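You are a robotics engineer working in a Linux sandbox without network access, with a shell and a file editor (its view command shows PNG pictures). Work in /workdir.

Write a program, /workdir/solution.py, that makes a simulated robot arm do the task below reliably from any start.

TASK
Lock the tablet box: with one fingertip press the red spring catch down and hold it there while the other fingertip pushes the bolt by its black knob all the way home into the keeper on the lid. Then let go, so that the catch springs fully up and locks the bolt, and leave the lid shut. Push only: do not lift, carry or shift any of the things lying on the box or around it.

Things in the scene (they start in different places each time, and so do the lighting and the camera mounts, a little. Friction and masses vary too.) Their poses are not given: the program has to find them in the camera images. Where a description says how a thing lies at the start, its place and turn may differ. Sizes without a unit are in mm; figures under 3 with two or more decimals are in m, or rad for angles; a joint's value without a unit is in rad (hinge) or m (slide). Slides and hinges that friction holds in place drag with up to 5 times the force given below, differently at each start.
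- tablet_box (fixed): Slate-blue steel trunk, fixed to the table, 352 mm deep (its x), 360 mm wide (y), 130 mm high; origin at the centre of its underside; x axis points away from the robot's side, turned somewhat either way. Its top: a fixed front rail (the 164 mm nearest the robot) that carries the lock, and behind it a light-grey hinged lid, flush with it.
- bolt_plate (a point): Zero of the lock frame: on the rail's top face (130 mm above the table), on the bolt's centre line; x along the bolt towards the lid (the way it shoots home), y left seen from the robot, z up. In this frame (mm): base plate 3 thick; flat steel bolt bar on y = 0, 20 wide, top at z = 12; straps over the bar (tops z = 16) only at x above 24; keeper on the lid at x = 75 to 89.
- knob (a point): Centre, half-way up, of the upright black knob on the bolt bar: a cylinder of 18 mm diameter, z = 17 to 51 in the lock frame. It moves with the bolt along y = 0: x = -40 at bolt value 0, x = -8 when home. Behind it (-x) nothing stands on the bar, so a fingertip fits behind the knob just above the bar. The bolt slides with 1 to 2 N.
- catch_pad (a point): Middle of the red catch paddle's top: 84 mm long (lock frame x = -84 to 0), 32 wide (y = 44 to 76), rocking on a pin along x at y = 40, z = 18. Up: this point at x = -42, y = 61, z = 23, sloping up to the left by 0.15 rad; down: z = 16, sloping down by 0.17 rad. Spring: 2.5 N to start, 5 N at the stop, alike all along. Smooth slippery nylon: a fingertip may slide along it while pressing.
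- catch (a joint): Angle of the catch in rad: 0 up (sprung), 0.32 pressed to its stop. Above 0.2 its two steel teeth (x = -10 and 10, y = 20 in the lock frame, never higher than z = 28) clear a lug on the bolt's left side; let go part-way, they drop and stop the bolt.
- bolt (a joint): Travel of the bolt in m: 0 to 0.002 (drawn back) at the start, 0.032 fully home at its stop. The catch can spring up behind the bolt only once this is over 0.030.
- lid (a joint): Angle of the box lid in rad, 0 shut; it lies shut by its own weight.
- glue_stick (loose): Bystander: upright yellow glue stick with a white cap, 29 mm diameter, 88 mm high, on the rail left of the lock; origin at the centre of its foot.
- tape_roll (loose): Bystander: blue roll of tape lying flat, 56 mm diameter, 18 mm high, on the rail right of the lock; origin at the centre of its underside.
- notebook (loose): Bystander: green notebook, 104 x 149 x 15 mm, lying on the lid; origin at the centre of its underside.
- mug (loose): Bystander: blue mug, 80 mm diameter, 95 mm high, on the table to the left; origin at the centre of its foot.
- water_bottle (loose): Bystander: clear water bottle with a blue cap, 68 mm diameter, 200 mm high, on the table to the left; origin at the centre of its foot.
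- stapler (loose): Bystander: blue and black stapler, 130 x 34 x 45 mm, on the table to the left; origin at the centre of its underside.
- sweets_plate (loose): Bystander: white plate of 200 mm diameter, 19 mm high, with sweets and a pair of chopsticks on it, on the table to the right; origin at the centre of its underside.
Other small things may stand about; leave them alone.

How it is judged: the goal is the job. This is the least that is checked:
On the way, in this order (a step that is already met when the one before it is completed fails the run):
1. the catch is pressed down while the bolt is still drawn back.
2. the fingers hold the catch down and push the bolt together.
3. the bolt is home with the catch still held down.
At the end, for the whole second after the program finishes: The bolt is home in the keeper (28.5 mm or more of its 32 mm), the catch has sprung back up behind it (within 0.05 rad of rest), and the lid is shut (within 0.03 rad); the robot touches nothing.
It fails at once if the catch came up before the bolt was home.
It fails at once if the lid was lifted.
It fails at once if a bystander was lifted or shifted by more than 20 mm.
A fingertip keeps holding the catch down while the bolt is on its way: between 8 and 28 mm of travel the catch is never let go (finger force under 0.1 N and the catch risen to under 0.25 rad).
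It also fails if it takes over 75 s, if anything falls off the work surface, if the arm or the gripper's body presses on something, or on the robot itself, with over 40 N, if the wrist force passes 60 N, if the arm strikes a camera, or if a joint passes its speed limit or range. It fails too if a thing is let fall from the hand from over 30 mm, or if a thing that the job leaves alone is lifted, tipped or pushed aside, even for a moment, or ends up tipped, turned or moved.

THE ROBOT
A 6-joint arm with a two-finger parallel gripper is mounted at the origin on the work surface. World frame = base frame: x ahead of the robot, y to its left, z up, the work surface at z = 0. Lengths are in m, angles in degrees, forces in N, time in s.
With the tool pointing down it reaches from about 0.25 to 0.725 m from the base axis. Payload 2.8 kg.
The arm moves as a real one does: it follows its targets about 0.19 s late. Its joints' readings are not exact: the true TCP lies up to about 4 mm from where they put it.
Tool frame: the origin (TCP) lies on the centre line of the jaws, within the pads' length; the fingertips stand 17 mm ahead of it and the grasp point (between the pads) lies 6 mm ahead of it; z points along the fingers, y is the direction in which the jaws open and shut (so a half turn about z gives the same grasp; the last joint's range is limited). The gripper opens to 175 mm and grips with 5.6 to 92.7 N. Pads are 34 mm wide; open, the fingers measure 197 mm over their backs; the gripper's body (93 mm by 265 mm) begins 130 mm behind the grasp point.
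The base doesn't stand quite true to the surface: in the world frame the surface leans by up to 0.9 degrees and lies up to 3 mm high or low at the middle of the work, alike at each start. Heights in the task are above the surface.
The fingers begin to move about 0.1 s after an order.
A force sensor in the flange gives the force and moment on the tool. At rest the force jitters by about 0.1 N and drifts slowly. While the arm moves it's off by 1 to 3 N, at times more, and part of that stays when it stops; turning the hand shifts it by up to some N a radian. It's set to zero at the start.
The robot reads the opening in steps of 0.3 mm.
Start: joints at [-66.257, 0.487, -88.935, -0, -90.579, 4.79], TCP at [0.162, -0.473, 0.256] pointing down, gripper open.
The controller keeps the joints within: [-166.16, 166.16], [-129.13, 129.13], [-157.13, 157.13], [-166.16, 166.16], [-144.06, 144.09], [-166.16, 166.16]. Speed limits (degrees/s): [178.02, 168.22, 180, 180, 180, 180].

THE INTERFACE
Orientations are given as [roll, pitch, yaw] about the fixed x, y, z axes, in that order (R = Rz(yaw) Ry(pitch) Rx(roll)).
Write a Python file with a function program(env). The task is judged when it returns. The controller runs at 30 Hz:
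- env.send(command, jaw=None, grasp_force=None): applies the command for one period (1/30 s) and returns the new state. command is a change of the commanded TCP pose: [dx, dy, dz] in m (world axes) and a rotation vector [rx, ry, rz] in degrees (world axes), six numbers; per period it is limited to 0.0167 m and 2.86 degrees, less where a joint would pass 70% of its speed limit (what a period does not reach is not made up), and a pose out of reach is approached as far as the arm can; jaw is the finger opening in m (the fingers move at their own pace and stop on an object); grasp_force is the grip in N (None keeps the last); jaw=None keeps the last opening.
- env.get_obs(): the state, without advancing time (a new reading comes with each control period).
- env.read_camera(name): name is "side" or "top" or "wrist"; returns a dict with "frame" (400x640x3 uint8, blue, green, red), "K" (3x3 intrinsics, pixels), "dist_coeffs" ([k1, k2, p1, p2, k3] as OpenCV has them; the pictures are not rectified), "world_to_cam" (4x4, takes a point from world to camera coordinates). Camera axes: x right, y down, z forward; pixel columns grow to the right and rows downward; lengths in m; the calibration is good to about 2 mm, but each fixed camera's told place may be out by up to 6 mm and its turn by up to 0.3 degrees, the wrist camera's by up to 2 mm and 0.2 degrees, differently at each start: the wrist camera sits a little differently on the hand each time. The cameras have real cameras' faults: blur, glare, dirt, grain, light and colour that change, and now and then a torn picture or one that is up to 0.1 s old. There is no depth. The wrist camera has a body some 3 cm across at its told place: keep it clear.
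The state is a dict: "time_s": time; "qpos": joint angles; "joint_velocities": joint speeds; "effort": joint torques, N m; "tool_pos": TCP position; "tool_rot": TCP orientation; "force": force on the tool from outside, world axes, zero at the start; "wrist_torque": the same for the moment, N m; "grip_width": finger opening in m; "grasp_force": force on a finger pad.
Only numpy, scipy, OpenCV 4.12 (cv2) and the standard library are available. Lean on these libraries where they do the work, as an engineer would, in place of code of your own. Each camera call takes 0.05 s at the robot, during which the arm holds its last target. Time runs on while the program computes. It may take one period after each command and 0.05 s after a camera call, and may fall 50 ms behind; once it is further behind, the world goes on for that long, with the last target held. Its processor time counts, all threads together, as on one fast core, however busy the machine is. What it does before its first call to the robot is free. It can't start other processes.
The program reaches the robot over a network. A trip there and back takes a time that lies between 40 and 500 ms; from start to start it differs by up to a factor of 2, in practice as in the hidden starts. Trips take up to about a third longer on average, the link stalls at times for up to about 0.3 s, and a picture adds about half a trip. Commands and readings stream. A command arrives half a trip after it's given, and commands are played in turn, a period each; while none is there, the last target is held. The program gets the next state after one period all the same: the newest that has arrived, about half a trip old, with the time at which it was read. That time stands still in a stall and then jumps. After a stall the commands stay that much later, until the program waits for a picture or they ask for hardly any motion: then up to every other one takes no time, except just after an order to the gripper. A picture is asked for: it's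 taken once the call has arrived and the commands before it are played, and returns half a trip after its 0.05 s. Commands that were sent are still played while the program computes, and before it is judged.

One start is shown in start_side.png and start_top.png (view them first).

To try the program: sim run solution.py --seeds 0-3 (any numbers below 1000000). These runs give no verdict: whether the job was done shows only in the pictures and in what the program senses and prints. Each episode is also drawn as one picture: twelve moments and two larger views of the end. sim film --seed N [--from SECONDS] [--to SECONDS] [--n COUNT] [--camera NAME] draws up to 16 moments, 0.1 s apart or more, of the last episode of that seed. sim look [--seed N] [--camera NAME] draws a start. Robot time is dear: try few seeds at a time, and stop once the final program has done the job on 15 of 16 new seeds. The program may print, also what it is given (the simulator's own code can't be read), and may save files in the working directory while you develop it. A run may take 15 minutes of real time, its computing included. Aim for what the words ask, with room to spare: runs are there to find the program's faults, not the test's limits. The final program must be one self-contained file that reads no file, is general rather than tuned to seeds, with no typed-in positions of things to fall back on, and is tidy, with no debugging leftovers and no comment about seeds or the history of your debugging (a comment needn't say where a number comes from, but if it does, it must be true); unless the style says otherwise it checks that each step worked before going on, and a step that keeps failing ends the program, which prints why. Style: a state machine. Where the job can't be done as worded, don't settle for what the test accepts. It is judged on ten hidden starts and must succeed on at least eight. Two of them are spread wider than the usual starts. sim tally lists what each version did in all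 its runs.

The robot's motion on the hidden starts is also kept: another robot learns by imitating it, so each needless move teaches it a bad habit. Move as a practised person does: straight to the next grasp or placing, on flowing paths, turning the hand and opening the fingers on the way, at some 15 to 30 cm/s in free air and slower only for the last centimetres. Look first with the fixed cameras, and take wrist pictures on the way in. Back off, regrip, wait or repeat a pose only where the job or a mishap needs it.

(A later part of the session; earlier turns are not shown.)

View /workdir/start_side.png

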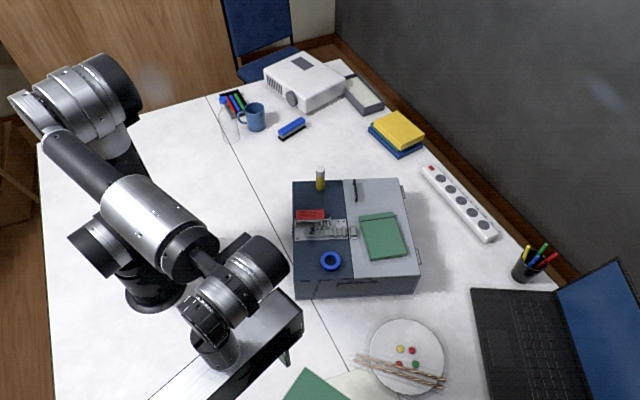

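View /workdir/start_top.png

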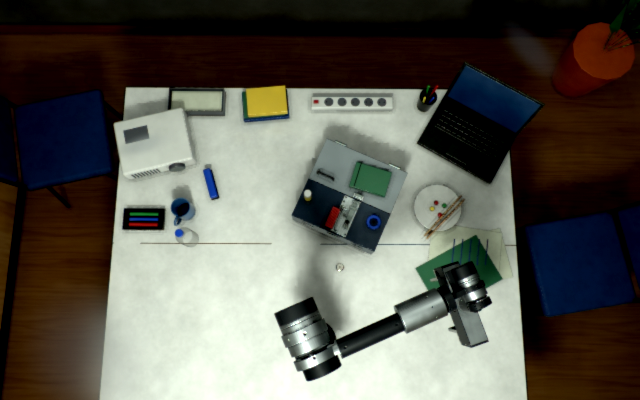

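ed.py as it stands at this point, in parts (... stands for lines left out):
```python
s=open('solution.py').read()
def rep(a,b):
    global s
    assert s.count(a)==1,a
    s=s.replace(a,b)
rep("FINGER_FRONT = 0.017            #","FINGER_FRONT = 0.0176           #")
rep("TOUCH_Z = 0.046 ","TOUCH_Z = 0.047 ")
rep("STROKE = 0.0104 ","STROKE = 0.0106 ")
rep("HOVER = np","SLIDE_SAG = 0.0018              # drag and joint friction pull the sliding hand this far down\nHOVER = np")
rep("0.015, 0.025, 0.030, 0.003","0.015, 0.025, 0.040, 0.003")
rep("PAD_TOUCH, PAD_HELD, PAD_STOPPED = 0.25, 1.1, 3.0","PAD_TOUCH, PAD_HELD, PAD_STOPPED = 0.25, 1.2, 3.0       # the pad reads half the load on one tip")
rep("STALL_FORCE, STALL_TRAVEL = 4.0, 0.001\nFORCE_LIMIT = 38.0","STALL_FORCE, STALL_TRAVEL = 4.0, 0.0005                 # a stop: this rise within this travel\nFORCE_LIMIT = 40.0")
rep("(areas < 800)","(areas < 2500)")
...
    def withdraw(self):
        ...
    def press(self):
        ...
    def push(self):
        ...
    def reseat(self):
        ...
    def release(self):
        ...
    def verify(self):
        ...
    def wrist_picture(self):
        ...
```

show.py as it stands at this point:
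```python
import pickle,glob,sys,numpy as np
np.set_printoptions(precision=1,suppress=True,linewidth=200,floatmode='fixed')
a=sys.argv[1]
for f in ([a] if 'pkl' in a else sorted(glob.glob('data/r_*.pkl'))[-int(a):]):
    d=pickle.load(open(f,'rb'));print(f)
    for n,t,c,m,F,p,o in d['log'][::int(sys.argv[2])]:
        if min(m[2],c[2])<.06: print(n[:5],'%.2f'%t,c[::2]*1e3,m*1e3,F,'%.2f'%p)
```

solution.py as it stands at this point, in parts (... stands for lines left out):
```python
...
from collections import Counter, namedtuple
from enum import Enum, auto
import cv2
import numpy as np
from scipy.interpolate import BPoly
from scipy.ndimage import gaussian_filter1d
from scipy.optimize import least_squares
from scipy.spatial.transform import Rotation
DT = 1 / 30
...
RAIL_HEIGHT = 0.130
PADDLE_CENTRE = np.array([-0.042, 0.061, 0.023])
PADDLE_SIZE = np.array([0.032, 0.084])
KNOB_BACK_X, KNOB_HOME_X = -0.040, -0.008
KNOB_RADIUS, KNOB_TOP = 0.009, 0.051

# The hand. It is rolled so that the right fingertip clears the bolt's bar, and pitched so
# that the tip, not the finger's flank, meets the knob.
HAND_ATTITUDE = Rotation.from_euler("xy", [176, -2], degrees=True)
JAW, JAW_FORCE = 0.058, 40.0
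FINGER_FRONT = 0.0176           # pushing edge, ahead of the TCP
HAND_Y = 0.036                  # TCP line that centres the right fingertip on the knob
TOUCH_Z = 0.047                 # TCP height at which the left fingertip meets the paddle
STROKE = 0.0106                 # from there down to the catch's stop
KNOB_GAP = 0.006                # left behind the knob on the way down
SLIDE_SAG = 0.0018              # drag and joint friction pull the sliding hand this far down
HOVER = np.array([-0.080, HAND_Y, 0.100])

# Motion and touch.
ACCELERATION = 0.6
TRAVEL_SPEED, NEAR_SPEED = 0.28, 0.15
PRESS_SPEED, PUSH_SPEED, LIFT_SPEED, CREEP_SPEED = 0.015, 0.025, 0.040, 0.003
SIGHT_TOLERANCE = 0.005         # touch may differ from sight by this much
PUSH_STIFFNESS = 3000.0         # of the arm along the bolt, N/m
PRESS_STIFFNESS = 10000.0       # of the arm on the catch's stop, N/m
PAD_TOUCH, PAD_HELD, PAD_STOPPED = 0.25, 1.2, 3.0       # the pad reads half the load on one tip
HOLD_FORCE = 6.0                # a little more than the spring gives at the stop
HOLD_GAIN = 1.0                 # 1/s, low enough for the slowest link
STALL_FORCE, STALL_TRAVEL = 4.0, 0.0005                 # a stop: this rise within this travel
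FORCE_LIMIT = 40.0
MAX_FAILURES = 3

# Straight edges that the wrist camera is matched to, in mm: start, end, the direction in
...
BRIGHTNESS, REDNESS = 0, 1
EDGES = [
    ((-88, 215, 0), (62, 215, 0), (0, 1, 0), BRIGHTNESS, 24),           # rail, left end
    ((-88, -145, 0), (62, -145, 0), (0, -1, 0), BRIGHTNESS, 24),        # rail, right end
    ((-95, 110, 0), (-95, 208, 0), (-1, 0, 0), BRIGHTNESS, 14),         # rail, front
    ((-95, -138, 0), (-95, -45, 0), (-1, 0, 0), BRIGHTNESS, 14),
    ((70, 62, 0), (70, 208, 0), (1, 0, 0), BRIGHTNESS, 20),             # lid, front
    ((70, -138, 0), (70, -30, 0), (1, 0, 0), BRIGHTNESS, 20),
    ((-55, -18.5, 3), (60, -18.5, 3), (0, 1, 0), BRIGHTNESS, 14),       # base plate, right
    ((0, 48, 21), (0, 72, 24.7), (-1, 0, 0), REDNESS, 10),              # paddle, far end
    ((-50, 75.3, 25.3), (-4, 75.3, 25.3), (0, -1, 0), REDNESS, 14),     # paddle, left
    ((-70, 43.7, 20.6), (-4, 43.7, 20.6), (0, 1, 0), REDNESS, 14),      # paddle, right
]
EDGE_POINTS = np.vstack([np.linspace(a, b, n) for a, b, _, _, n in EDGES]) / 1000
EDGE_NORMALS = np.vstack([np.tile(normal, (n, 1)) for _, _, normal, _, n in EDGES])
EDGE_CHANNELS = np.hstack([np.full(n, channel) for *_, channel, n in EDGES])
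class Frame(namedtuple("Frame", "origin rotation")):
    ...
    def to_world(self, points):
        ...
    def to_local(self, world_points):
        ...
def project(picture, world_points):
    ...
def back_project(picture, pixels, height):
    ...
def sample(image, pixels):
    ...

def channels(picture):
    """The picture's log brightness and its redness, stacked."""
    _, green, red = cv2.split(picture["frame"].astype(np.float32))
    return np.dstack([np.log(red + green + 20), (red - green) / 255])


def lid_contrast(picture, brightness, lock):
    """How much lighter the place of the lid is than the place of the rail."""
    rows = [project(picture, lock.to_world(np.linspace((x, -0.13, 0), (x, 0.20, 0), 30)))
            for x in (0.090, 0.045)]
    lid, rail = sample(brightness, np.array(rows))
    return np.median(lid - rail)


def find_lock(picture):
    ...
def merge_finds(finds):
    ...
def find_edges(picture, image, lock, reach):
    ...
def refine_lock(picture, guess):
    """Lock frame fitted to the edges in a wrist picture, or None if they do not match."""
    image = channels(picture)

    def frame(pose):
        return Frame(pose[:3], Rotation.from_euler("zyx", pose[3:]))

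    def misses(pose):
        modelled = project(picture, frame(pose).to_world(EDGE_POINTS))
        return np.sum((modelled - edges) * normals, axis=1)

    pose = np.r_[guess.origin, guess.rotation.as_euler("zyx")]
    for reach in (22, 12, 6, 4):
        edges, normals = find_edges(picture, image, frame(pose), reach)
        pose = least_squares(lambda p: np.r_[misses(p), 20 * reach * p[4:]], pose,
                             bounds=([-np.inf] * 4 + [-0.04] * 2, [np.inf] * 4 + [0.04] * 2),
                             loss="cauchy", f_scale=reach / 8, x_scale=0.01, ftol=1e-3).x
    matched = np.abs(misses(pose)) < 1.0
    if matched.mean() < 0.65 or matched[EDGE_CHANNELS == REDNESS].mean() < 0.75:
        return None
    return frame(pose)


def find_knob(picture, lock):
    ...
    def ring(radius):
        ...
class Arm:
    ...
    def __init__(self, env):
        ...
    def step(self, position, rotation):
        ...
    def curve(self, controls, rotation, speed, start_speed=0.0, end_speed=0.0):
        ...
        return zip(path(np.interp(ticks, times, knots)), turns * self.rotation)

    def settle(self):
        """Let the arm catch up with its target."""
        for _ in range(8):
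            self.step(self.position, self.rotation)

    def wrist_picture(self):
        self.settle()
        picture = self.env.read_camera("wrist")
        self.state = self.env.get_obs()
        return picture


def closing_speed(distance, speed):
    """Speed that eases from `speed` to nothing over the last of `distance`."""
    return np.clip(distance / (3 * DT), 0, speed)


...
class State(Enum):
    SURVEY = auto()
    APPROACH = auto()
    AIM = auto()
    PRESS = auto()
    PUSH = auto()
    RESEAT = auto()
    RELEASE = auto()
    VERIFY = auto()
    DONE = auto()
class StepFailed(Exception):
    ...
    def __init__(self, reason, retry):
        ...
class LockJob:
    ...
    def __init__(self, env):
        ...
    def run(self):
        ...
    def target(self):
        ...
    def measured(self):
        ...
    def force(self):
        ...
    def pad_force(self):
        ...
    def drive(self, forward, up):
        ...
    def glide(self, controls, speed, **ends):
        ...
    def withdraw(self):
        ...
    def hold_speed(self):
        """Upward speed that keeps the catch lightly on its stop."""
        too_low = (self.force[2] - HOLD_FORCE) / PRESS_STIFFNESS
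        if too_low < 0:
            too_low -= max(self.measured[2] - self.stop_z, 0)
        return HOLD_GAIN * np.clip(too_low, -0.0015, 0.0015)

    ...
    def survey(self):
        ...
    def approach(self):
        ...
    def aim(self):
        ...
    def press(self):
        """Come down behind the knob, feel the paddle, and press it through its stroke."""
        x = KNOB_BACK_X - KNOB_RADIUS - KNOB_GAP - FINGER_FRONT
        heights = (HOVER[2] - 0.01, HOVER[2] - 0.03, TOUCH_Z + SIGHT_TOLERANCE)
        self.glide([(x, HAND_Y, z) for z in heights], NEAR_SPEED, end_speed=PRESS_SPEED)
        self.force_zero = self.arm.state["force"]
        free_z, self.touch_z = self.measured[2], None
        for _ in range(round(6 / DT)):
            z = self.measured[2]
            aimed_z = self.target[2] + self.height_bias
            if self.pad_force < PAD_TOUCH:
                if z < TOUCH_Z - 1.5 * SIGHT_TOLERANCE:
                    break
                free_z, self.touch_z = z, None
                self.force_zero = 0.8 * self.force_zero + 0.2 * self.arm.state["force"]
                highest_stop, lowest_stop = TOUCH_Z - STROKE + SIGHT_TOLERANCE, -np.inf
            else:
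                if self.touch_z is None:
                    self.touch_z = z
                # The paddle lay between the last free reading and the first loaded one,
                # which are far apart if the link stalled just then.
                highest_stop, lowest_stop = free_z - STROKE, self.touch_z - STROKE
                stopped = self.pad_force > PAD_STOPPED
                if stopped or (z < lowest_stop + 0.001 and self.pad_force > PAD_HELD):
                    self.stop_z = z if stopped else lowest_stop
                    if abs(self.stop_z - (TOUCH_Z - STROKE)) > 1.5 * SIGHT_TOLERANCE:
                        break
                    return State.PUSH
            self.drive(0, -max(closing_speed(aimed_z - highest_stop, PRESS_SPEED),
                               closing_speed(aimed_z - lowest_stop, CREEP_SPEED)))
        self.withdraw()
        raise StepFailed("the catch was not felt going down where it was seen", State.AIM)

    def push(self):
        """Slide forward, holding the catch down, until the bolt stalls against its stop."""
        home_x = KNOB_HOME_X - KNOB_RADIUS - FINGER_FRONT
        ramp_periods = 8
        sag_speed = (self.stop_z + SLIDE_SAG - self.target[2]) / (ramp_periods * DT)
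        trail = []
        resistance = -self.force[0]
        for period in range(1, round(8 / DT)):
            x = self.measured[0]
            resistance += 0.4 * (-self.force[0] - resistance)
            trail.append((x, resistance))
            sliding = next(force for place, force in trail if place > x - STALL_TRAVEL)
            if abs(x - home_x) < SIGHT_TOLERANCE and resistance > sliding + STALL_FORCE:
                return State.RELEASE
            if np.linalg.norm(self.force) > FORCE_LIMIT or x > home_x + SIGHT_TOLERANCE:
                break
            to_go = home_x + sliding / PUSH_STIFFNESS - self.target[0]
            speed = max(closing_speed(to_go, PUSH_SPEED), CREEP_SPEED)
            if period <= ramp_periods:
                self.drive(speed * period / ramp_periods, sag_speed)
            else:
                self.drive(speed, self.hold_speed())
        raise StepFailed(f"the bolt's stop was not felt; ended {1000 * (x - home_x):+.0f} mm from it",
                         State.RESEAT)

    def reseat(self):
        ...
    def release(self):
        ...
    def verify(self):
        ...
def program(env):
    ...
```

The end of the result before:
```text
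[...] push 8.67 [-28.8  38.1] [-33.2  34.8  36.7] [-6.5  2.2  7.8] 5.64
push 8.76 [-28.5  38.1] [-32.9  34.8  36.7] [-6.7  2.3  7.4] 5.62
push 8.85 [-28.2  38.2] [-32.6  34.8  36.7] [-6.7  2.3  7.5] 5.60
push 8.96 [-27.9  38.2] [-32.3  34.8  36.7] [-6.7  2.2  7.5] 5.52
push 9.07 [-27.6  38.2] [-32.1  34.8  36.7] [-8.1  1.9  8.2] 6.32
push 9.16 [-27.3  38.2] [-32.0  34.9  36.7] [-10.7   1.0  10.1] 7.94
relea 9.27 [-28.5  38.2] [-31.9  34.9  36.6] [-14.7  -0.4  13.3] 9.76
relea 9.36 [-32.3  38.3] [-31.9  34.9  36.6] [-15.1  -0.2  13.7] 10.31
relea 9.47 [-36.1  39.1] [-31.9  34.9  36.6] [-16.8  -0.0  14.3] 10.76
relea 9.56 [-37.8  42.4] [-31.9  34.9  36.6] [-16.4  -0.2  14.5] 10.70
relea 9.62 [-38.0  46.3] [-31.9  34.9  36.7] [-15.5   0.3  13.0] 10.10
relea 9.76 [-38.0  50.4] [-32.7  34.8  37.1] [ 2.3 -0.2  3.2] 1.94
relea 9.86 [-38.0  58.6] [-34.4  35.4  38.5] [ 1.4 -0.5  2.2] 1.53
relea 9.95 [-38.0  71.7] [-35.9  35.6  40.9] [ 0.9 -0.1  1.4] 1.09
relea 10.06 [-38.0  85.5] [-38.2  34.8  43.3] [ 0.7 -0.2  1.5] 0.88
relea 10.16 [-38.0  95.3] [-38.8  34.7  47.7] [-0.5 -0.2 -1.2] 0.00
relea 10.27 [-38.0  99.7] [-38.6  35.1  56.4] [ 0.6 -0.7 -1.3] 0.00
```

```bash
cd /workdir; python3 show.py data/r_1799216343010671174.pkl 3 | tail -56;python3 show.py data/r_1799216341271478290.pkl 3 | grep push; sim film --seed 1 --from 5 --to 11 --n 12 --camera wrist
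```

```text
press 4.59 [-72.6  54.2] [-80.4  32.8 101.3] [2.5 5.1 0.8] 0.00
press 4.70 [-72.6  51.5] [-76.1  33.5  94.7] [-0.1 -0.2 -0.3] 0.00
press 4.78 [-72.6  50.0] [-74.4  34.4  86.0] [0.0 0.5 0.1] 0.00
press 4.89 [-72.6  48.5] [-73.4  35.4  70.6] [-0.1  0.3 -1.5] 0.00
press 4.99 [-72.6  47.0] [-73.4  35.8  60.5] [-0.7 -0.1 -0.2] 0.00
press 5.10 [-72.6  45.5] [-73.1  35.7  54.9] [ 0.5  0.6 -0.5] 0.00
press 5.19 [-72.6  44.0] [-72.7  35.6  52.6] [-0.1  0.0  1.0] 0.00
press 5.30 [-72.6  42.5] [-72.5  35.5  50.8] [-0.2 -0.2  0.2] 0.00
press 5.40 [-72.6  41.2] [-72.5  35.6  49.1] [-0.4 -0.3 -0.0] 0.00
press 5.49 [-72.6  40.7] [-72.6  35.6  47.5] [ 0.3 -0.2 -0.2] 0.00
press 5.58 [-72.6  40.4] [-72.6  35.6  46.0] [-0.1  0.3  0.2] 0.05
press 5.67 [-72.6  39.3] [-72.6  35.7  44.7] [0.1 1.0 1.6] 0.86
press 5.81 [-72.6  37.8] [-72.6  35.7  42.9] [-0.5  1.0  1.6] 0.98
press 5.89 [-72.6  36.3] [-72.6  35.7  42.1] [-0.3  1.2  1.4] 1.01
press 5.95 [-72.6  35.1] [-72.6  35.7  41.7] [-0.3  1.4  1.5] 1.03
press 6.08 [-72.6  34.7] [-72.6  35.8  40.8] [-0.2  0.7  2.4] 1.11
press 6.19 [-72.6  34.4] [-72.6  35.8  39.5] [-0.0  1.5  2.1] 1.22
press 6.29 [-72.6  34.2] [-72.6  35.8  38.1] [0.1 1.5 2.4] 1.39
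press 6.38 [-72.6  34.1] [-72.6  35.8  37.0] [-0.2  1.6  2.9] 1.60
press 6.50 [-72.6  34.1] [-72.6  35.7  35.9] [0.1 0.9 3.1] 1.72
push 6.59 [-72.0  35.1] [-72.6  35.7  35.5] [0.3 0.9 3.1] 1.76
push 6.69 [-70.4  36.1] [-72.6  35.6  35.1] [0.4 0.9 3.8] 1.79
push 6.80 [-68.0  36.7] [-72.5  35.6  34.9] [0.4 0.8 2.9] 1.80
push 6.90 [-65.5  36.7] [-72.6  35.6  34.9] [0.6 0.6 4.1] 2.07
push 7.00 [-63.0  36.7] [-72.5  35.6  34.6] [1.1 0.2 6.7] 3.49
push 7.10 [-60.5  36.7] [-71.8  35.6  34.7] [-3.3  1.2  5.5] 2.97
push 7.18 [-58.0  36.7] [-70.3  35.6  35.0] [-2.6  1.0  2.7] 1.81
push 7.31 [-55.5  36.6] [-67.5  35.6  35.9] [-2.2  0.7  3.5] 1.70
push 7.40 [-53.0  36.5] [-64.9  35.6  36.5] [-1.7  0.1  3.0] 1.63
push 7.51 [-50.5  36.4] [-63.0  35.6  36.6] [-5.1 -0.1  3.1] 2.93
push 7.60 [-48.0  36.2] [-60.7  35.6  36.7] [-4.1 -0.2  1.2] 2.91
push 7.68 [-45.5  36.1] [-58.6  35.6  36.7] [-4.6 -1.4  1.3] 2.91
push 7.80 [-43.0  35.9] [-55.6  35.7  36.8] [-4.6 -0.8  2.0] 2.89
push 7.90 [-40.5  35.8] [-53.0  35.7  36.9] [-4.3 -1.2  1.4] 2.88
push 8.00 [-38.0  35.6] [-50.5  35.7  36.9] [-4.2 -0.9  2.4] 2.89
push 8.05 [-35.5  35.5] [-49.3  35.7  36.9] [-4.2 -0.6  2.2] 2.89
push 8.19 [-33.9  35.3] [-45.7  35.7  36.8] [-4.1 -0.4  3.5] 2.92
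push 8.31 [-33.4  35.2] [-42.4  35.7  36.8] [-4.5 -0.1  5.6] 2.93
push 8.40 [-33.1  35.0] [-40.0  35.7  36.7] [-4.0 -0.6  5.3] 2.94
push 8.49 [-32.8  34.9] [-37.7  35.8  36.5] [-3.8 -0.2  4.8] 2.95
push 8.58 [-32.5  34.7] [-35.7  35.8  36.3] [-4.1  0.2  5.0] 2.95
push 8.67 [-32.2  34.6] [-34.6  35.8  36.1] [-4.4  0.5  5.3] 2.95
push 8.79 [-31.9  34.4] [-33.7  35.9  36.0] [-4.0  0.4  5.2] 2.95
push 8.87 [-31.6  34.3] [-33.4  35.9  35.9] [-4.6  0.4  5.6] 2.95
push 8.97 [-31.3  34.2] [-33.1  35.9  35.8] [-6.4  0.3  7.4] 4.00
push 9.10 [-31.0  34.3] [-33.0  35.8  35.7] [-11.9   3.0  11.4] 6.58
relea 9.20 [-33.6  34.3] [-32.9  35.8  35.7] [-14.2   3.9  14.0] 7.97
relea 9.28 [-37.3  35.0] [-32.9  35.8  35.6] [-15.0   4.2  15.1] 8.41
relea 9.40 [-38.8  38.4] [-32.9  35.8  35.6] [-16.5   4.4  16.2] 9.04
relea 9.49 [-39.0  42.3] [-32.9  35.8  35.6] [-16.8   4.9  17.1] 9.23
relea 9.61 [-39.0  46.5] [-32.9  35.8  35.6] [-12.1   2.8  13.6] 7.30
relea 9.68 [-39.0  55.3] [-33.1  35.9  35.7] [-2.1 -1.2  4.4] 3.35
relea 9.79 [-39.0  69.4] [-33.7  36.1  37.3] [0.4 0.6 2.8] 1.44
relea 9.90 [-39.0  84.1] [-35.2  36.4  40.4] [0.6 0.0 1.8] 0.99
relea 10.00 [-39.0  94.8] [-38.4  36.6  43.0] [ 0.7  0.2 -0.2] 0.72
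relea 10.10 [-39.0  99.7] [-39.6  36.2  49.6] [ 0.5 -0.2 -1.7] 0.00
push 5.89 [-72.0  35.0] [-72.4  36.0  35.2] [ 1.2 -0.2  3.3] 1.73
push 6.00 [-70.4  35.9] [-72.4  36.0  34.9] [ 1.1 -0.9  3.5] 1.75
push 6.10 [-68.0  36.6] [-72.4  36.0  34.8] [ 1.6 -0.9  3.5] 1.76
push 6.17 [-65.5  36.5] [-72.5  36.0  34.6] [ 1.8 -0.7  3.9] 1.79
push 6.28 [-63.0  36.5] [-72.3  36.0  34.3] [-2.9 -0.1  4.5] 2.42
push 6.38 [-60.5  36.5] [-70.3  36.5  35.2] [-1.6  0.5  3.0] 1.70
push 6.48 [-58.0  36.4] [-67.7  36.5  36.1] [-1.6  0.3  3.4] 1.60
push 6.59 [-55.5  36.2] [-65.3  36.2  36.5] [-2.5  1.9  2.8] 2.58
push 6.67 [-53.0  36.1] [-63.6  36.0  36.5] [-3.4  2.1  2.9] 2.49
push 6.79 [-50.5  35.9] [-61.2  35.7  36.6] [-3.1  2.1  2.3] 2.49
push 6.90 [-48.0  35.8] [-58.9  35.5  36.7] [-3.7  1.6  2.2] 2.54
push 6.98 [-45.5  35.6] [-56.4  35.5  36.7] [-3.3  1.4  2.9] 2.53
push 7.08 [-43.0  35.5] [-53.5  35.6  36.7] [-3.0  0.1  3.7] 2.53
push 7.20 [-40.5  35.3] [-50.2  35.6  36.6] [-3.4 -0.5  4.6] 2.54
push 7.28 [-38.0  35.2] [-48.2  35.6  36.5] [-3.6 -0.4  4.3] 2.55
push 7.32 [-35.5  35.0] [-47.1  35.6  36.4] [-3.8 -0.5  4.4] 2.56
push 7.49 [-34.0  34.9] [-42.6  35.7  36.1] [-3.3 -0.5  4.8] 2.60
push 7.60 [-33.6  34.7] [-40.1  35.7  35.9] [-3.5 -0.2  5.1] 2.61
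push 7.66 [-33.3  34.6] [-38.9  35.8  35.9] [-3.6 -0.2  4.8] 2.62
push 7.78 [-33.0  34.5] [-36.2  35.8  35.7] [-3.3 -0.3  4.8] 2.63
push 7.90 [-32.7  34.4] [-34.5  35.8  35.5] [-3.7  0.3  5.2] 2.64
push 7.99 [-32.4  34.3] [-33.8  35.8  35.3] [-3.3  0.3  4.9] 2.64
push 8.09 [-32.1  34.3] [-33.6  35.7  35.3] [-8.9  1.1  9.5] 5.46
picture: /workdir/pics/part_0_1.png
```

View /workdir/pics/part_0_1.png

```bash
cd /workdir; cat > ed2.py <<'E'
s=open('solution.py').read()
def rep(a,b):
    global s
    assert s.count(a)==1,a
    s=s.replace(a,b)
rep("FINGER_FRONT = 0.0176","FINGER_FRONT = 0.0165")
rep("TOUCH_Z = 0.047 ","TOUCH_Z = 0.046 ")
rep("KNOB_GAP = 0.006","KNOB_GAP = 0.007")
rep("SLIDE_SAG = 0.0018              # drag and joint friction pull the sliding hand this far down","SLIDE_SAG = 0.0009              # allowance for drag pulling the sliding hand down")
rep("HOLD_FORCE = 6.0                # a little more than the spring gives at the stop","HOLD_FORCE = 9.0                # about twice what the spring gives at the stop")
rep("TOUCH_Z - STROKE + SIGHT_TOLERANCE, -np.inf","TOUCH_Z - STROKE + SIGHT_TOLERANCE / 2, -np.inf")
rep("keeps the catch lightly on its stop","keeps the catch on its stop with about HOLD_FORCE")
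open('solution.py','w').write(s)
E
python3 ed2.py; cat solution.py wrap.py > dev.py; sim run dev.py --seeds 1-3;  sim run dev.py --seeds 6-8
```

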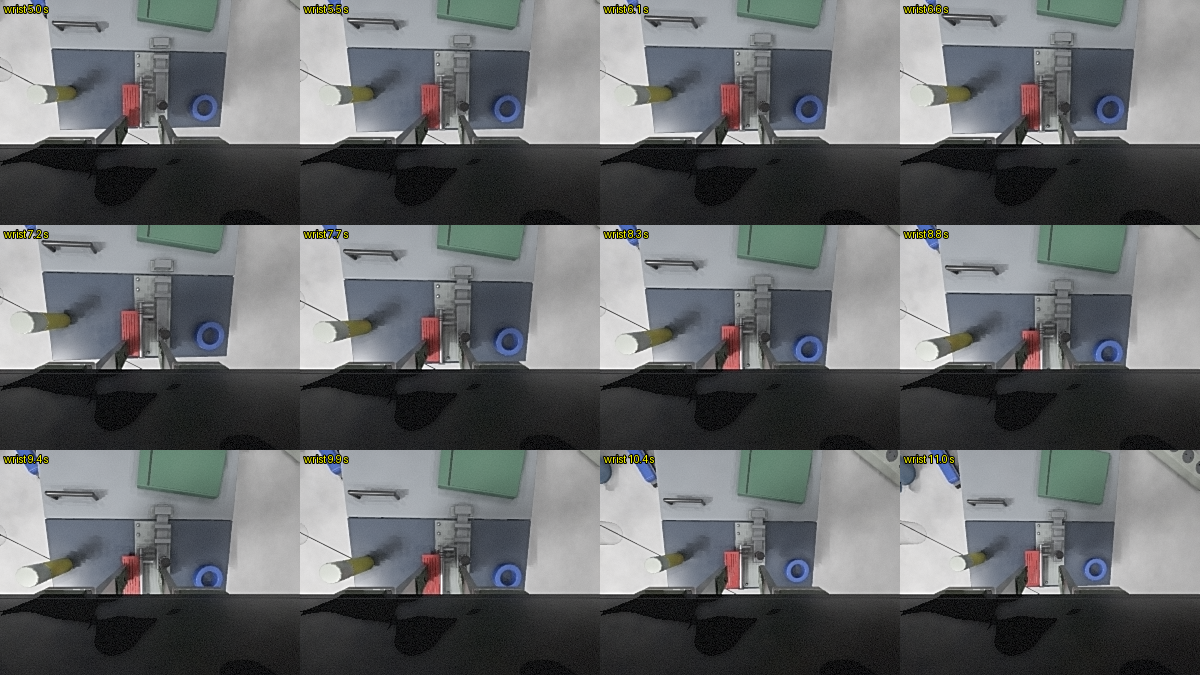

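```text
seed 1: ran (12.67 s, 0.07 s of it while the program computed)
  peaks (forces smoothed over 0.04 s; joint_speed as a share of its limit): {'wrist_N': 22.21, 'joint_speed': 0.24}
  printed:
    Locked: the bolt is home and the catch is up.
    data/r_1799216503950987658.pkl [0.565 0.054 0.127] [30.3 -0.2  0.1] touch 45.6
    knob -39.0 -> -8.5 True stall x -32.9 slide Fz 7.4..12.8 Fx -7.6 dz -0.4..-0.1 y 35.7 followed 0.6 free 1.6
seed 2: ran (11.87 s, 0.07 s of it while the program computed)
  peaks (forces smoothed over 0.04 s; joint_speed as a share of its limit): {'wrist_N': 27.21, 'joint_speed': 0.25}
  printed:
    Locked: the bolt is home and the catch is up.
    data/r_1799216503361564776.pkl [ 0.453 -0.124  0.124] [-42.5  -0.2   0.5] touch 46.2
    knob -39.0 -> -8.0 True stall x -32.0 slide Fz 12.1..15.0 Fx -9.6 dz 0.0..0.5 y 35.5 followed -0.9 free 7.7
seed 3: ran (11.75 s, 0.07 s of it while the program computed)
  peaks (forces smoothed over 0.04 s; joint_speed as a share of its limit): {'wrist_N': 26.31, 'joint_speed': 0.26}
  printed:
    Locked: the bolt is home and the catch is up.
    data/r_1799216503437931001.pkl [ 0.481 -0.061  0.127] [-7.8 -0.5  0.4] touch 45.0
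    knob -40.2 -> -8.2 True stall x -33.5 slide Fz 9.6..12.3 Fx -7.3 dz -0.4..-0.2 y 36.2 followed -0.6 free 0.9
seed 1 drawn, picture: /workdir/pics/film_27_1.png
seed 2 drawn, picture: /workdir/pics/film_27_2.png
seed 3 drawn, picture: /workdir/pics/film_27_3.png
3 run
seed 6: ran (13.07 s, 0.09 s of it while the program computed)
  peaks (forces smoothed over 0.04 s; joint_speed as a share of its limit): {'wrist_N': 30.76, 'joint_speed': 0.28}
  printed:
    Locked: the bolt is home and the catch is up.
    data/r_1799216518393855488.pkl [0.486 0.043 0.127] [-15.6  -0.1   0.5] touch 44.8
    knob -38.8 -> -8.5 True stall x -33.0 slide Fz 9.9..15.4 Fx -12.1 dz -0.3..0.1 y 35.3 followed -0.5 free 1.5
seed 7: ran (12.8 s, 0.09 s of it while the program computed)
  peaks (forces smoothed over 0.04 s; joint_speed as a share of its limit): {'wrist_N': 27.63, 'joint_speed': 0.26}
  printed:
    Locked: the bolt is home and the catch is up.
    data/r_1799216518186826460.pkl [ 0.499 -0.006  0.126] [-3.5 -0.3  0.3] touch 46.2
    knob -40.0 -> -8.7 True stall x -33.7 slide Fz 7.9..13.2 Fx -7.7 dz -0.5..-0.3 y 35.9 followed 0.4 free 2.6
seed 8: ran (13.49 s, 0.09 s of it while the program computed)
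  peaks (forces smoothed over 0.04 s; joint_speed as a share of its limit): {'wrist_N': 29.14, 'joint_speed': 0.26}
  printed:
    Locked: the bolt is home and the catch is up.
    data/r_1799216518971665531.pkl [0.514 0.067 0.127] [23.9 -0.3  0.2] touch 46.0
    knob -38.8 -> -7.7 True stall x -33.3 slide Fz 8.1..14.8 Fx -10.5 dz -0.6..-0.2 y 35.8 followed -3.2 free 10.0
seed 6 drawn, picture: /workdir/pics/film_30_6.png
seed 7 drawn, picture: /workdir/pics/film_30_7.png
seed 8 drawn, picture: /workdir/pics/film_30_8.png
3 run
```

```bash
cd /workdir; cat > off2.py <<'E'
import pickle,glob
src=open('solution.py').read().replace("    if matched.mean() <","    M.append((matched.mean(),matched[EDGE_CHANNELS == REDNESS].mean()))\n    if matched.mean() <")
M=[];exec(src)
np.set_printoptions(precision=2,suppress=True,linewidth=200);rng=np.random.default_rng(0)
def spoil(c,k):
    f=c['frame'].astype(np.float32)
    if k==0:f=f*.25+rng.normal(0,4,f.shape)
    if k==1:f=f*1.8
    if k==2:f=cv2.GaussianBlur(f,(0,0),2)
    if k==3:
        y,x=np.mgrid[:400,:640];g=.7*np.exp(-((x-280)**2+(y-170)**2)/2/60**2)[...,None];f=f*(1-g)+255*g+rng.normal(0,5,f.shape)
    if k==4:f[165:]=np.roll(f[165:],8,1)
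    return dict(c,frame=f.clip(0,255).astype(np.uint8))
for f in sorted(glob.glob('data/r_*.pkl')):
    d=pickle.load(open(f,'rb'));L=Frame(*d['lock']);P=[c for n,c in d['pics']]
    g=merge_finds([find_lock(P[0]),find_lock(P[1])]);M.clear()
    refine_lock(P[2],g);l2=refine_lock(P[-1],L);m=np.ravel(M);w=find_lock(P[2])
    e=[refine_lock(spoil(P[2],k),g) for k in range(5)]
    print(m,(L.to_local(l2.origin)*1e3).round(1),w and (L.to_local(w[1].origin)*1e3).round(),[x and float(np.linalg.norm(x.origin[:2]-L.origin[:2])*1e3).__round__(1) for x in e],np.array([find_knob(spoil(P[-1],k),l2)*1e3 for k in range(4)]))
E
python3 off2.py
(cat solution.py; cat <<'E'

_hs=LockJob.hold_speed;_once=[]
def hs(s):
    if s.measured[0]>-.058 and not _once:
        _once.append(1);raise StepFailed("forced",State.RESEAT)
    return _hs(s)
LockJob.hold_speed=hs
E
cat wrap.py) > dev2.py; sim run dev2.py --seeds 9; python3 show.py 1 5 | grep -v press
```

```text
[0.94 1.   0.8  0.89] [-0.1 -0.2 -0.4] [ 3. -1.  4.] [0.1, 0.1, 0.4, 0.0, None] [-7.75 -8.   -7.5  -7.75]
[0.98 1.   0.78 0.92] [-0.1 -0.3 -0.1] [ 2. -2.  6.] [0.0, 0.3, 0.4, 0.1, None] [-8.5  -7.75 -7.5  -8.5 ]
[0.99 1.   0.79 0.87] [ 0.2 -0.3 -0.7] [ 5. -1.  3.] [0.1, 0.0, 0.4, 0.0, 11.1] [-8.  -8.5 -8.  -8.5]
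[0.98 1.   0.9  0.87] [-0.2 -0.3 -0.1] [ 5. -1.  5.] [0.0, None, 0.3, 0.0, 11.2] [-8.25 -8.25 -6.75 -8.  ]
[0.98 1.   0.86 0.87] [ 0.  -0.2 -0.3] [ 1. -1.  3.] [0.0, 0.1, 0.3, 0.1, None] [-8.25 -8.25 -7.75 -8.5 ]
[0.96 1.   0.89 0.87] [ 0.1  0.1 -0.1] [ 7. -2.  6.] [0.1, 0.1, 0.3, 0.0, 11.3] [-8.   -7.5  -7.25 -7.5 ]
[0.96 1.   0.9  0.87] [0.2 0.  0. ] [ 7. -2.  6.] [0.1, 0.1, 0.3, 0.0, 11.3] [-7.25 -8.   -7.5  -8.  ]
[0.99 1.   0.83 0.87] [ 0.2 -0.2 -0.7] [ 5. -1.  3.] [0.1, 0.0, 0.4, 0.1, 11.1] [-8.25 -8.25 -7.5  -8.5 ]
[0.98 1.   0.89 0.87] [-0.  -0.2 -0.3] [ 1. -1.  3.] [0.1, 0.1, 0.3, 0.0, None] [-7.75 -8.5  -7.5  -8.25]
[0.91 1.   0.83 0.87] [-0.  -0.4 -0.2] [ 5. -0.  4.] [0.0, 0.1, 0.4, 0.0, 11.3] [-8.5  -8.75 -9.25 -8.75]
[0.97 1.   0.88 0.89] [-0.1 -0.3 -0.1] [ 4. -1.  3.] [0.0, 0.3, 0.4, 0.0, None] [-9.   -8.25 -8.   -8.75]
[0.98 1.   0.85 0.87] [-0.5 -0.3 -0.4] [ 1. -1.  3.] [0.0, 0.5, 0.4, 0.0, 11.1] [-7.75 -6.75 -6.75 -7.75]
seed 9: ran (14.72 s, 0.09 s of it while the program computed)
  peaks (forces smoothed over 0.04 s; joint_speed as a share of its limit): {'wrist_N': 23.77, 'joint_speed': 0.22}
  printed:
    PUSH failed: forced
    Locked: the bolt is home and the catch is up.
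    data/r_1799216551949342759.pkl [ 0.556 -0.09   0.127] [26.9 -0.7  0.2] touch 45.3
    knob -38.8 -> -8.2 True stall x -34.3 slide Fz 10.5..16.5 Fx -7.6 dz 0.3..0.8 y 36.3 followed -2.0 free 0.9
seed 9 drawn, picture: /workdir/pics/film_31_9.png
1 run
data/r_1799216551949342759.pkl
push 6.06 [-71.9  34.6] [-72.4  35.8  35.2] [-0.5 -0.0  3.6] 1.95
push 6.24 [-68.7  35.6] [-72.3  35.8  34.9] [-0.9 -0.2  5.5] 2.89
push 6.42 [-64.6  35.5] [-72.4  35.8  34.8] [-1.1  0.0  6.3] 3.19
push 6.58 [-60.4  35.5] [-72.1  35.7  34.3] [-5.5  2.5 11.0] 5.97
push 6.74 [-56.2  35.6] [-69.6  35.6  34.5] [-5.6  2.0 10.5] 5.65
push 6.91 [-52.1  35.6] [-65.9  35.8  34.5] [-5.2  1.6 10.5] 5.56
push 7.08 [-47.9  35.6] [-61.9  35.9  34.5] [-7.7  0.4 11.2] 6.89
push 7.23 [-43.7  35.7] [-58.3  35.8  34.5] [-8.0  0.8 11.7] 7.08
resea 7.39 [-45.6  35.4] [-54.4  35.8  34.5] [-8.5  0.9 12.4] 7.29
resea 7.56 [-49.7  35.0] [-50.3  35.8  34.5] [-8.7  1.0 12.3] 7.51
resea 7.75 [-53.7  34.6] [-46.8  35.8  34.5] [-8.5  1.2 14.9] 8.24
resea 7.91 [-57.8  34.2] [-46.9  35.9  34.5] [-3.1 -0.5 12.9] 7.19
resea 8.07 [-61.9  33.8] [-47.4  36.0  34.8] [ 5.2  0.4 10.5] 5.21
resea 8.25 [-65.9  33.4] [-51.4  36.2  34.6] [ 5.7  1.4 12.2] 6.12
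resea 8.42 [-70.0  33.0] [-55.1  36.2  34.5] [ 6.3  2.1 12.8] 6.81
resea 8.57 [-71.1  32.9] [-58.7  36.2  34.4] [ 6.6  2.3 14.5] 7.47
resea 8.72 [-71.1  32.9] [-61.8  36.1  34.3] [ 7.6  2.9 15.9] 8.05
push 8.90 [-70.0  33.8] [-65.7  36.0  34.1] [ 8.2  2.1 16.5] 8.46
push 9.07 [-66.5  34.6] [-66.9  36.0  34.1] [ 8.1  2.6 16.5] 8.62
push 9.24 [-62.3  34.8] [-67.0  36.0  34.1] [ 8.4  2.5 16.5] 8.55
push 9.41 [-58.1  34.9] [-66.9  35.9  34.3] [ 2.9  4.8 13.6] 7.27
push 9.57 [-54.0  34.9] [-66.6  36.1  34.1] [-6.8  2.8 14.4] 7.61
push 9.75 [-49.8  35.1] [-63.5  36.2  34.0] [-7.5  2.8 15.5] 7.94
push 9.86 [-45.6  35.2] [-60.9  36.3  34.1] [-7.2  2.0 15.6] 7.75
push 10.06 [-41.5  35.3] [-55.9  36.3  34.2] [-7.5  3.1 14.9] 7.73
push 10.19 [-37.3  35.4] [-52.6  36.3  34.3] [-7.1  2.7 14.6] 7.59
push 10.41 [-33.1  35.4] [-47.2  36.3  34.4] [-6.5  2.3 14.0] 7.38
push 10.58 [-31.0  35.5] [-43.4  36.3  34.4] [-9.5  2.9 14.9] 8.70
push 10.75 [-30.4  35.6] [-39.6  36.3  34.4] [-9.5  2.8 15.0] 8.86
push 10.90 [-29.9  35.7] [-36.3  36.3  34.4] [-9.2  2.3 15.1] 9.04
push 11.07 [-29.4  35.8] [-34.4  36.3  34.4] [-11.1   2.7  14.9] 9.89
push 11.25 [-28.9  35.9] [-34.3  36.3  34.5] [-13.5   2.7  15.6] 10.49
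relea 11.42 [-31.3  36.0] [-34.2  36.3  34.5] [-15.4   2.5  15.9] 11.02
relea 11.57 [-37.8  36.4] [-34.2  36.3  34.5] [-16.2   2.2  16.1] 11.43
relea 11.72 [-41.2  41.4] [-34.1  36.3  34.5] [-17.2   2.7  16.3] 11.83
relea 11.92 [-41.3  48.2] [-34.3  36.3  34.6] [-5.7 -3.7  8.2] 8.56
relea 12.08 [-41.3  65.5] [-36.4  36.3  35.8] [0.9 1.0 1.9] 1.74
relea 12.25 [-41.3  88.8] [-40.2  36.2  40.4] [ 0.9 -1.0  0.8] 0.98
relea 12.42 [-41.3  99.7] [-42.2  36.2  48.5] [-0.6  0.3 -0.2] 0.00
```

```bash
cd /workdir; cat > tear.py <<'E'
import pickle,glob,numpy as np,cv2,time
F=[]
for f in sorted(glob.glob('data/*.pkl')):
    d=pickle.load(open(f,'rb'))
    F+=[(f,k,d[k]) for k in('top','side','wrist','c','c2') if k in d]+[(f,'w',c) for c,o in d.get('w',[])]+[(f,n,c) for n,c in d.get('pics',[])]
def score(fr):
    g=cv2.cvtColor(fr,cv2.COLOR_BGR2GRAY).astype(np.float32);g=np.diff(cv2.blur(g,(3,1)),axis=1)
    g/=np.linalg.norm(g,axis=1,keepdims=True)+20
    S=np.arange(-40,41);c=np.array([np.sum(g[:-1]*np.roll(g[1:],s,1),1) for s in S])
    e=c[np.abs(S)>1].max(0)-c[np.abs(S)<=1].max(0);r=e.argmax();return round(float(e[r]),2),int(r),int(S[c[:,r].argmax()])
if __name__=='__main__':
  R=sorted([(score(c['frame']),i) for i,(f,n,c) in enumerate(F)],reverse=True);print(len(F))
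  for s,i in R[:12]:print(s,F[i][:2])
  cv2.imwrite('pics/T.png',np.vstack([np.hstack([F[i][2]['frame'] for s,i in R[k:k+3]]) for k in(0,3)]))
  for f,n,c in F[-8:]:
    o=[]
    for r in(30,80,130,165,200):
        x=c['frame'].copy();x[r:]=np.roll(x[r:],5,1);o.append(score(x))
    print(n,o)
E
python3 tear.py
```

View /workdir/pics/T.png

```text
112
(0.29, 231, 5) ('data/h_1799215011678220712.pkl', 'w')
(0.14, 374, -11) ('data/r_1799216518393855488.pkl', 'wrist')
(0.14, 266, -3) ('data/r_1799216503361564776.pkl', 'wrist')
(0.14, 266, -3) ('data/r_1799216343534564569.pkl', 'wrist')
(0.14, 266, -3) ('data/h_1799215011575428678.pkl', 'w')
(0.14, 229, 5) ('data/r_1799216503437931001.pkl', 'wrist')
(0.14, 229, 5) ('data/r_1799216341271478290.pkl', 'wrist')
(0.14, 226, 6) ('data/h_1799215011678220712.pkl', 'w')
(0.13, 266, -3) ('data/h_1799215011575428678.pkl', 'w')
(0.13, 264, -3) ('data/r_1799216503437931001.pkl', 'wrist')
(0.13, 264, -3) ('data/r_1799216341271478290.pkl', 'wrist')
(0.13, 259, -3) ('data/p_1799215303254564963.pkl', 'c')
top [(0.0, 33, 6), (0.13, 79, -5), (0.51, 129, -5), (0.66, 164, -5), (0.51, 199, -5)]
side [(0.57, 29, -5), (0.51, 79, -5), (0.73, 129, -5), (0.75, 164, -5), (0.6, 199, -5)]
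wrist [(0.65, 29, -5), (0.54, 79, -5), (0.51, 129, -5), (0.78, 164, -5), (0.65, 199, -5)]
wrist [(0.56, 29, -5), (0.51, 79, -5), (0.63, 129, -6), (0.48, 164, -6), (0.75, 199, -5)]
top [(0.17, 29, -5), (0.3, 79, -5), (0.71, 129, -5), (0.71, 164, -5), (0.63, 199, -5)]
side [(0.4, 29, -5), (0.55, 79, -5), (0.65, 129, -5), (0.68, 164, -5), (0.76, 199, -5)]
wrist [(0.34, 29, -5), (0.36, 79, -5), (0.49, 129, -5), (0.63, 164, -5), (0.61, 199, -5)]
wrist [(0.32, 29, -5), (0.29, 79, -5), (0.48, 129, -6), (0.53, 164, -5), (0.64, 199, -5)]
```

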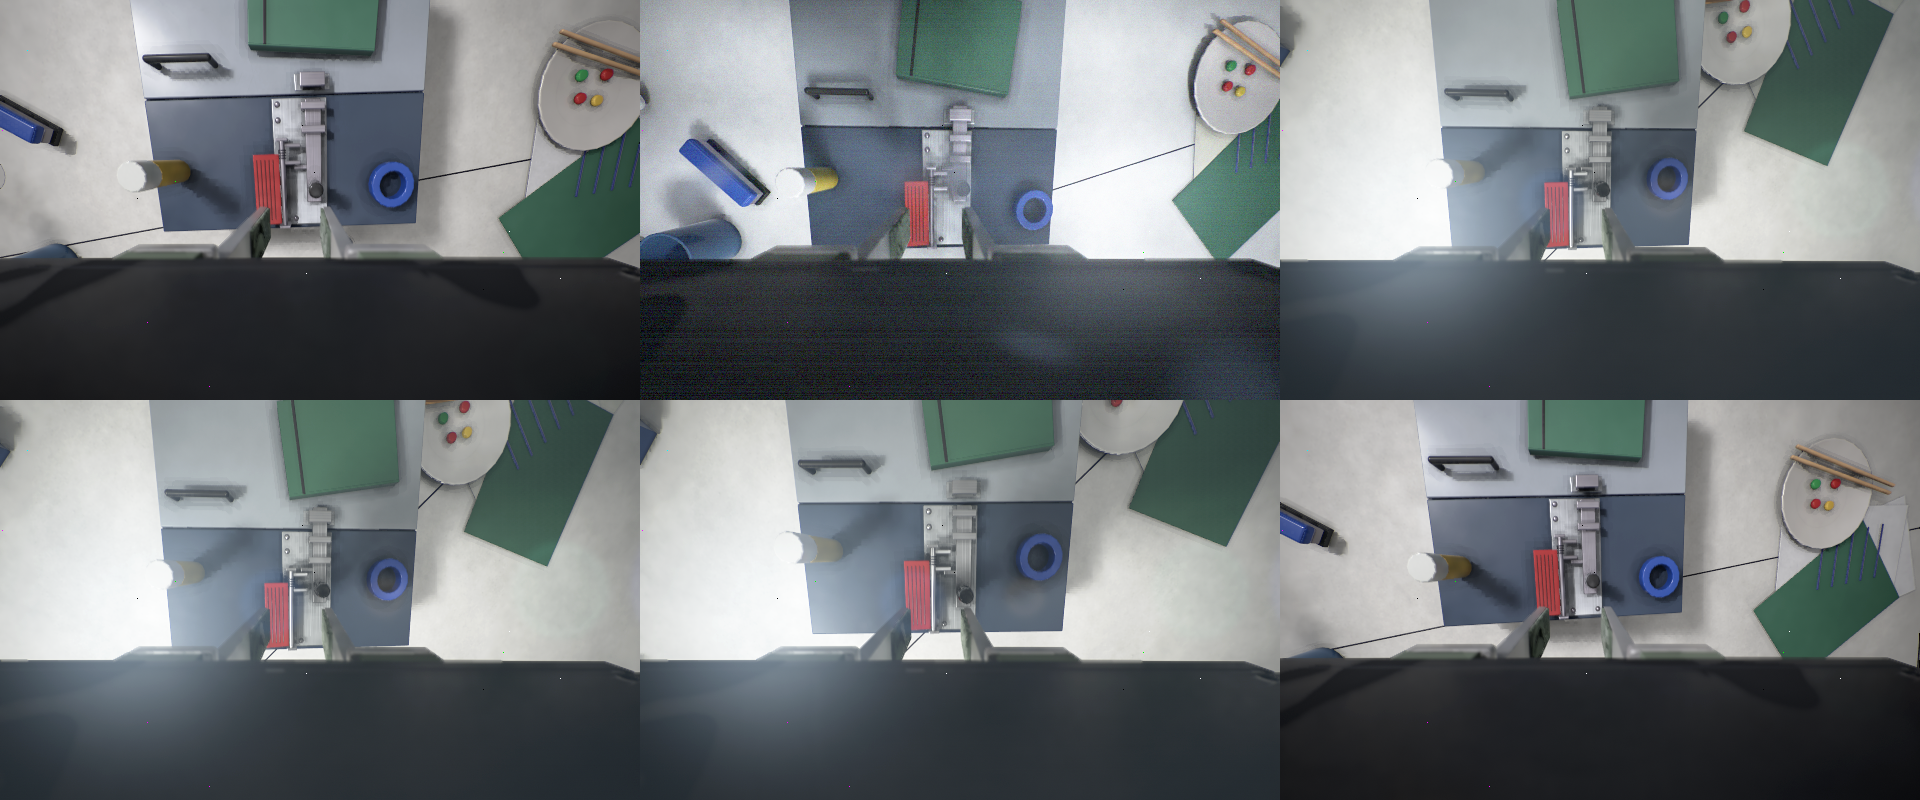

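```bash
cd /workdir; cat > t2.py <<'E'
from tear import *
np.set_printoptions(precision=2,suppress=True,linewidth=200)
fr=pickle.load(open('data/h_1799215011678220712.pkl','rb'))['w'][0][0]['frame']
cv2.imwrite('pics/T.png',cv2.resize(fr[170:400],None,fx=3,fy=3,interpolation=cv2.INTER_NEAREST))
# wrap-around seam: rows whose two border pixels continue each other
for f,n,c in F:
    g=c['frame'].astype(np.float32).mean(2);d=np.abs(g-np.roll(g,1,1));d=np.roll(d,30,1)[:,:61]
    d=cv2.blur(d,(1,15));k=d.argmax(1)-30;m=(d.max(1)>4*d[:,30]+10)&(d.max(1)>3*np.sort(d,1)[:,-2])
    if m.sum()>5:print(f,n,np.flatnonzero(m)[[0,-1]],np.unique(k[m]))
E
python3 t2.py
```

View /workdir/pics/T.png

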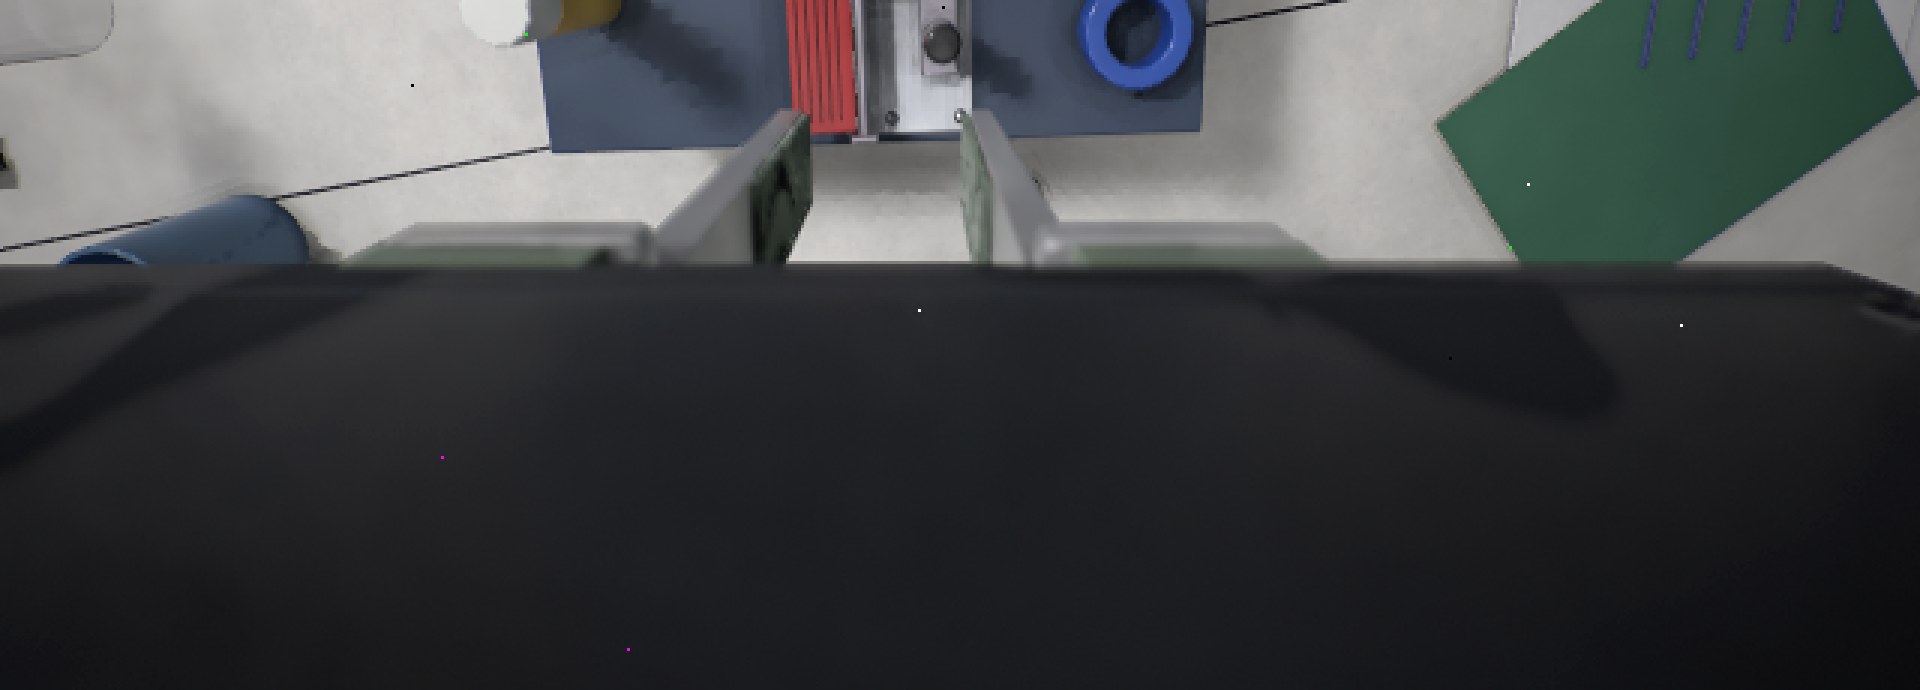

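```bash
cd /workdir; cat > ed3.py <<'E'
s=open('solution.py').read()
def rep(a,b):
    global s
    assert s.count(a)==1,a
    s=s.replace(a,b)
rep('''def lid_contrast(''','''def is_torn(picture):
    """Whether a row in the upper half matches the next one much better when slid sideways."""
    grey = cv2.cvtColor(picture["frame"], cv2.COLOR_BGR2GRAY).astype(np.float32)
    rows = np.diff(cv2.blur(grey[:len(grey) // 2], (3, 1)), axis=1)
    rows /= np.linalg.norm(rows, axis=1, keepdims=True) + 20
    shifts = np.arange(-40, 41)
    match = np.array([np.sum(rows[:-1] * np.roll(rows[1:], shift, 1), axis=1) for shift in shifts])
    return np.max(match.max(axis=0) - match[np.abs(shifts) <= 1].max(axis=0)) > 0.22


def lid_contrast(''')
rep('''    def wrist_picture(self):
        self.settle()
        picture = self.env.read_camera("wrist")
''','''    def wrist_picture(self):
        """A picture from the resting hand, taken again if it is torn."""
        self.settle()
        picture = self.env.read_camera("wrist")
        if is_torn(picture):
            picture = self.env.read_camera("wrist")
''')
rep('''        raise StepFailed(f"the bolt's stop was not felt; ended {1000 * (x - home_x):+.0f} mm from it",
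                         State.RESEAT)''','''        raise StepFailed(f"no stop felt, {1000 * (x - home_x):+.0f} mm from home", State.RESEAT)''')
open('solution.py','w').write(s)
E
grep -q is_torn solution.py || python3 ed3.py
python3 -c "
from tear import F
from solution import *
W=[c for f,n,c in F if n not in('top','side')]
def t(c):
    x=c['frame'].copy();x[120:]=np.roll(x[120:],8,1);return dict(frame=x)
print(len(W),sum(is_torn(c) for c in W),sum(is_torn(t(c)) for c in W))"
sim run solution.py --seeds 100-107 | grep -v drawn
```

```text
50 0 50
seed 100: ran (13.18 s)
  peaks (forces smoothed over 0.04 s; joint_speed as a share of its limit): {'wrist_N': 23.18, 'joint_speed': 0.28}
  printed:
    Locked: the bolt is home and the catch is up.
seed 101: ran (12.87 s)
  peaks (forces smoothed over 0.04 s; joint_speed as a share of its limit): {'wrist_N': 27.82, 'joint_speed': 0.24}
  printed:
    Locked: the bolt is home and the catch is up.
seed 102: ran (12.04 s)
  peaks (forces smoothed over 0.04 s; joint_speed as a share of its limit): {'wrist_N': 29.66, 'joint_speed': 0.26}
  printed:
    Locked: the bolt is home and the catch is up.
seed 103: ran (12.11 s)
  peaks (forces smoothed over 0.04 s; joint_speed as a share of its limit): {'wrist_N': 28.62, 'joint_speed': 0.26}
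  printed:
    Locked: the bolt is home and the catch is up.
seed 104: ran (12.17 s)
  peaks (forces smoothed over 0.04 s; joint_speed as a share of its limit): {'wrist_N': 25.54, 'joint_speed': 0.27}
  printed:
    Locked: the bolt is home and the catch is up.
seed 105: ran (12.0 s)
  peaks (forces smoothed over 0.04 s; joint_speed as a share of its limit): {'wrist_N': 30.83, 'joint_speed': 0.29}
  printed:
    Locked: the bolt is home and the catch is up.
seed 106: ran (11.68 s)
  peaks (forces smoothed over 0.04 s; joint_speed as a share of its limit): {'wrist_N': 23.26, 'joint_speed': 0.21}
  printed:
    Locked: the bolt is home and the catch is up.
seed 107: ran (12.12 s)
  peaks (forces smoothed over 0.04 s; joint_speed as a share of its limit): {'wrist_N': 27.97, 'joint_speed': 0.25}
  printed:
    Locked: the bolt is home and the catch is up.
8 run
```

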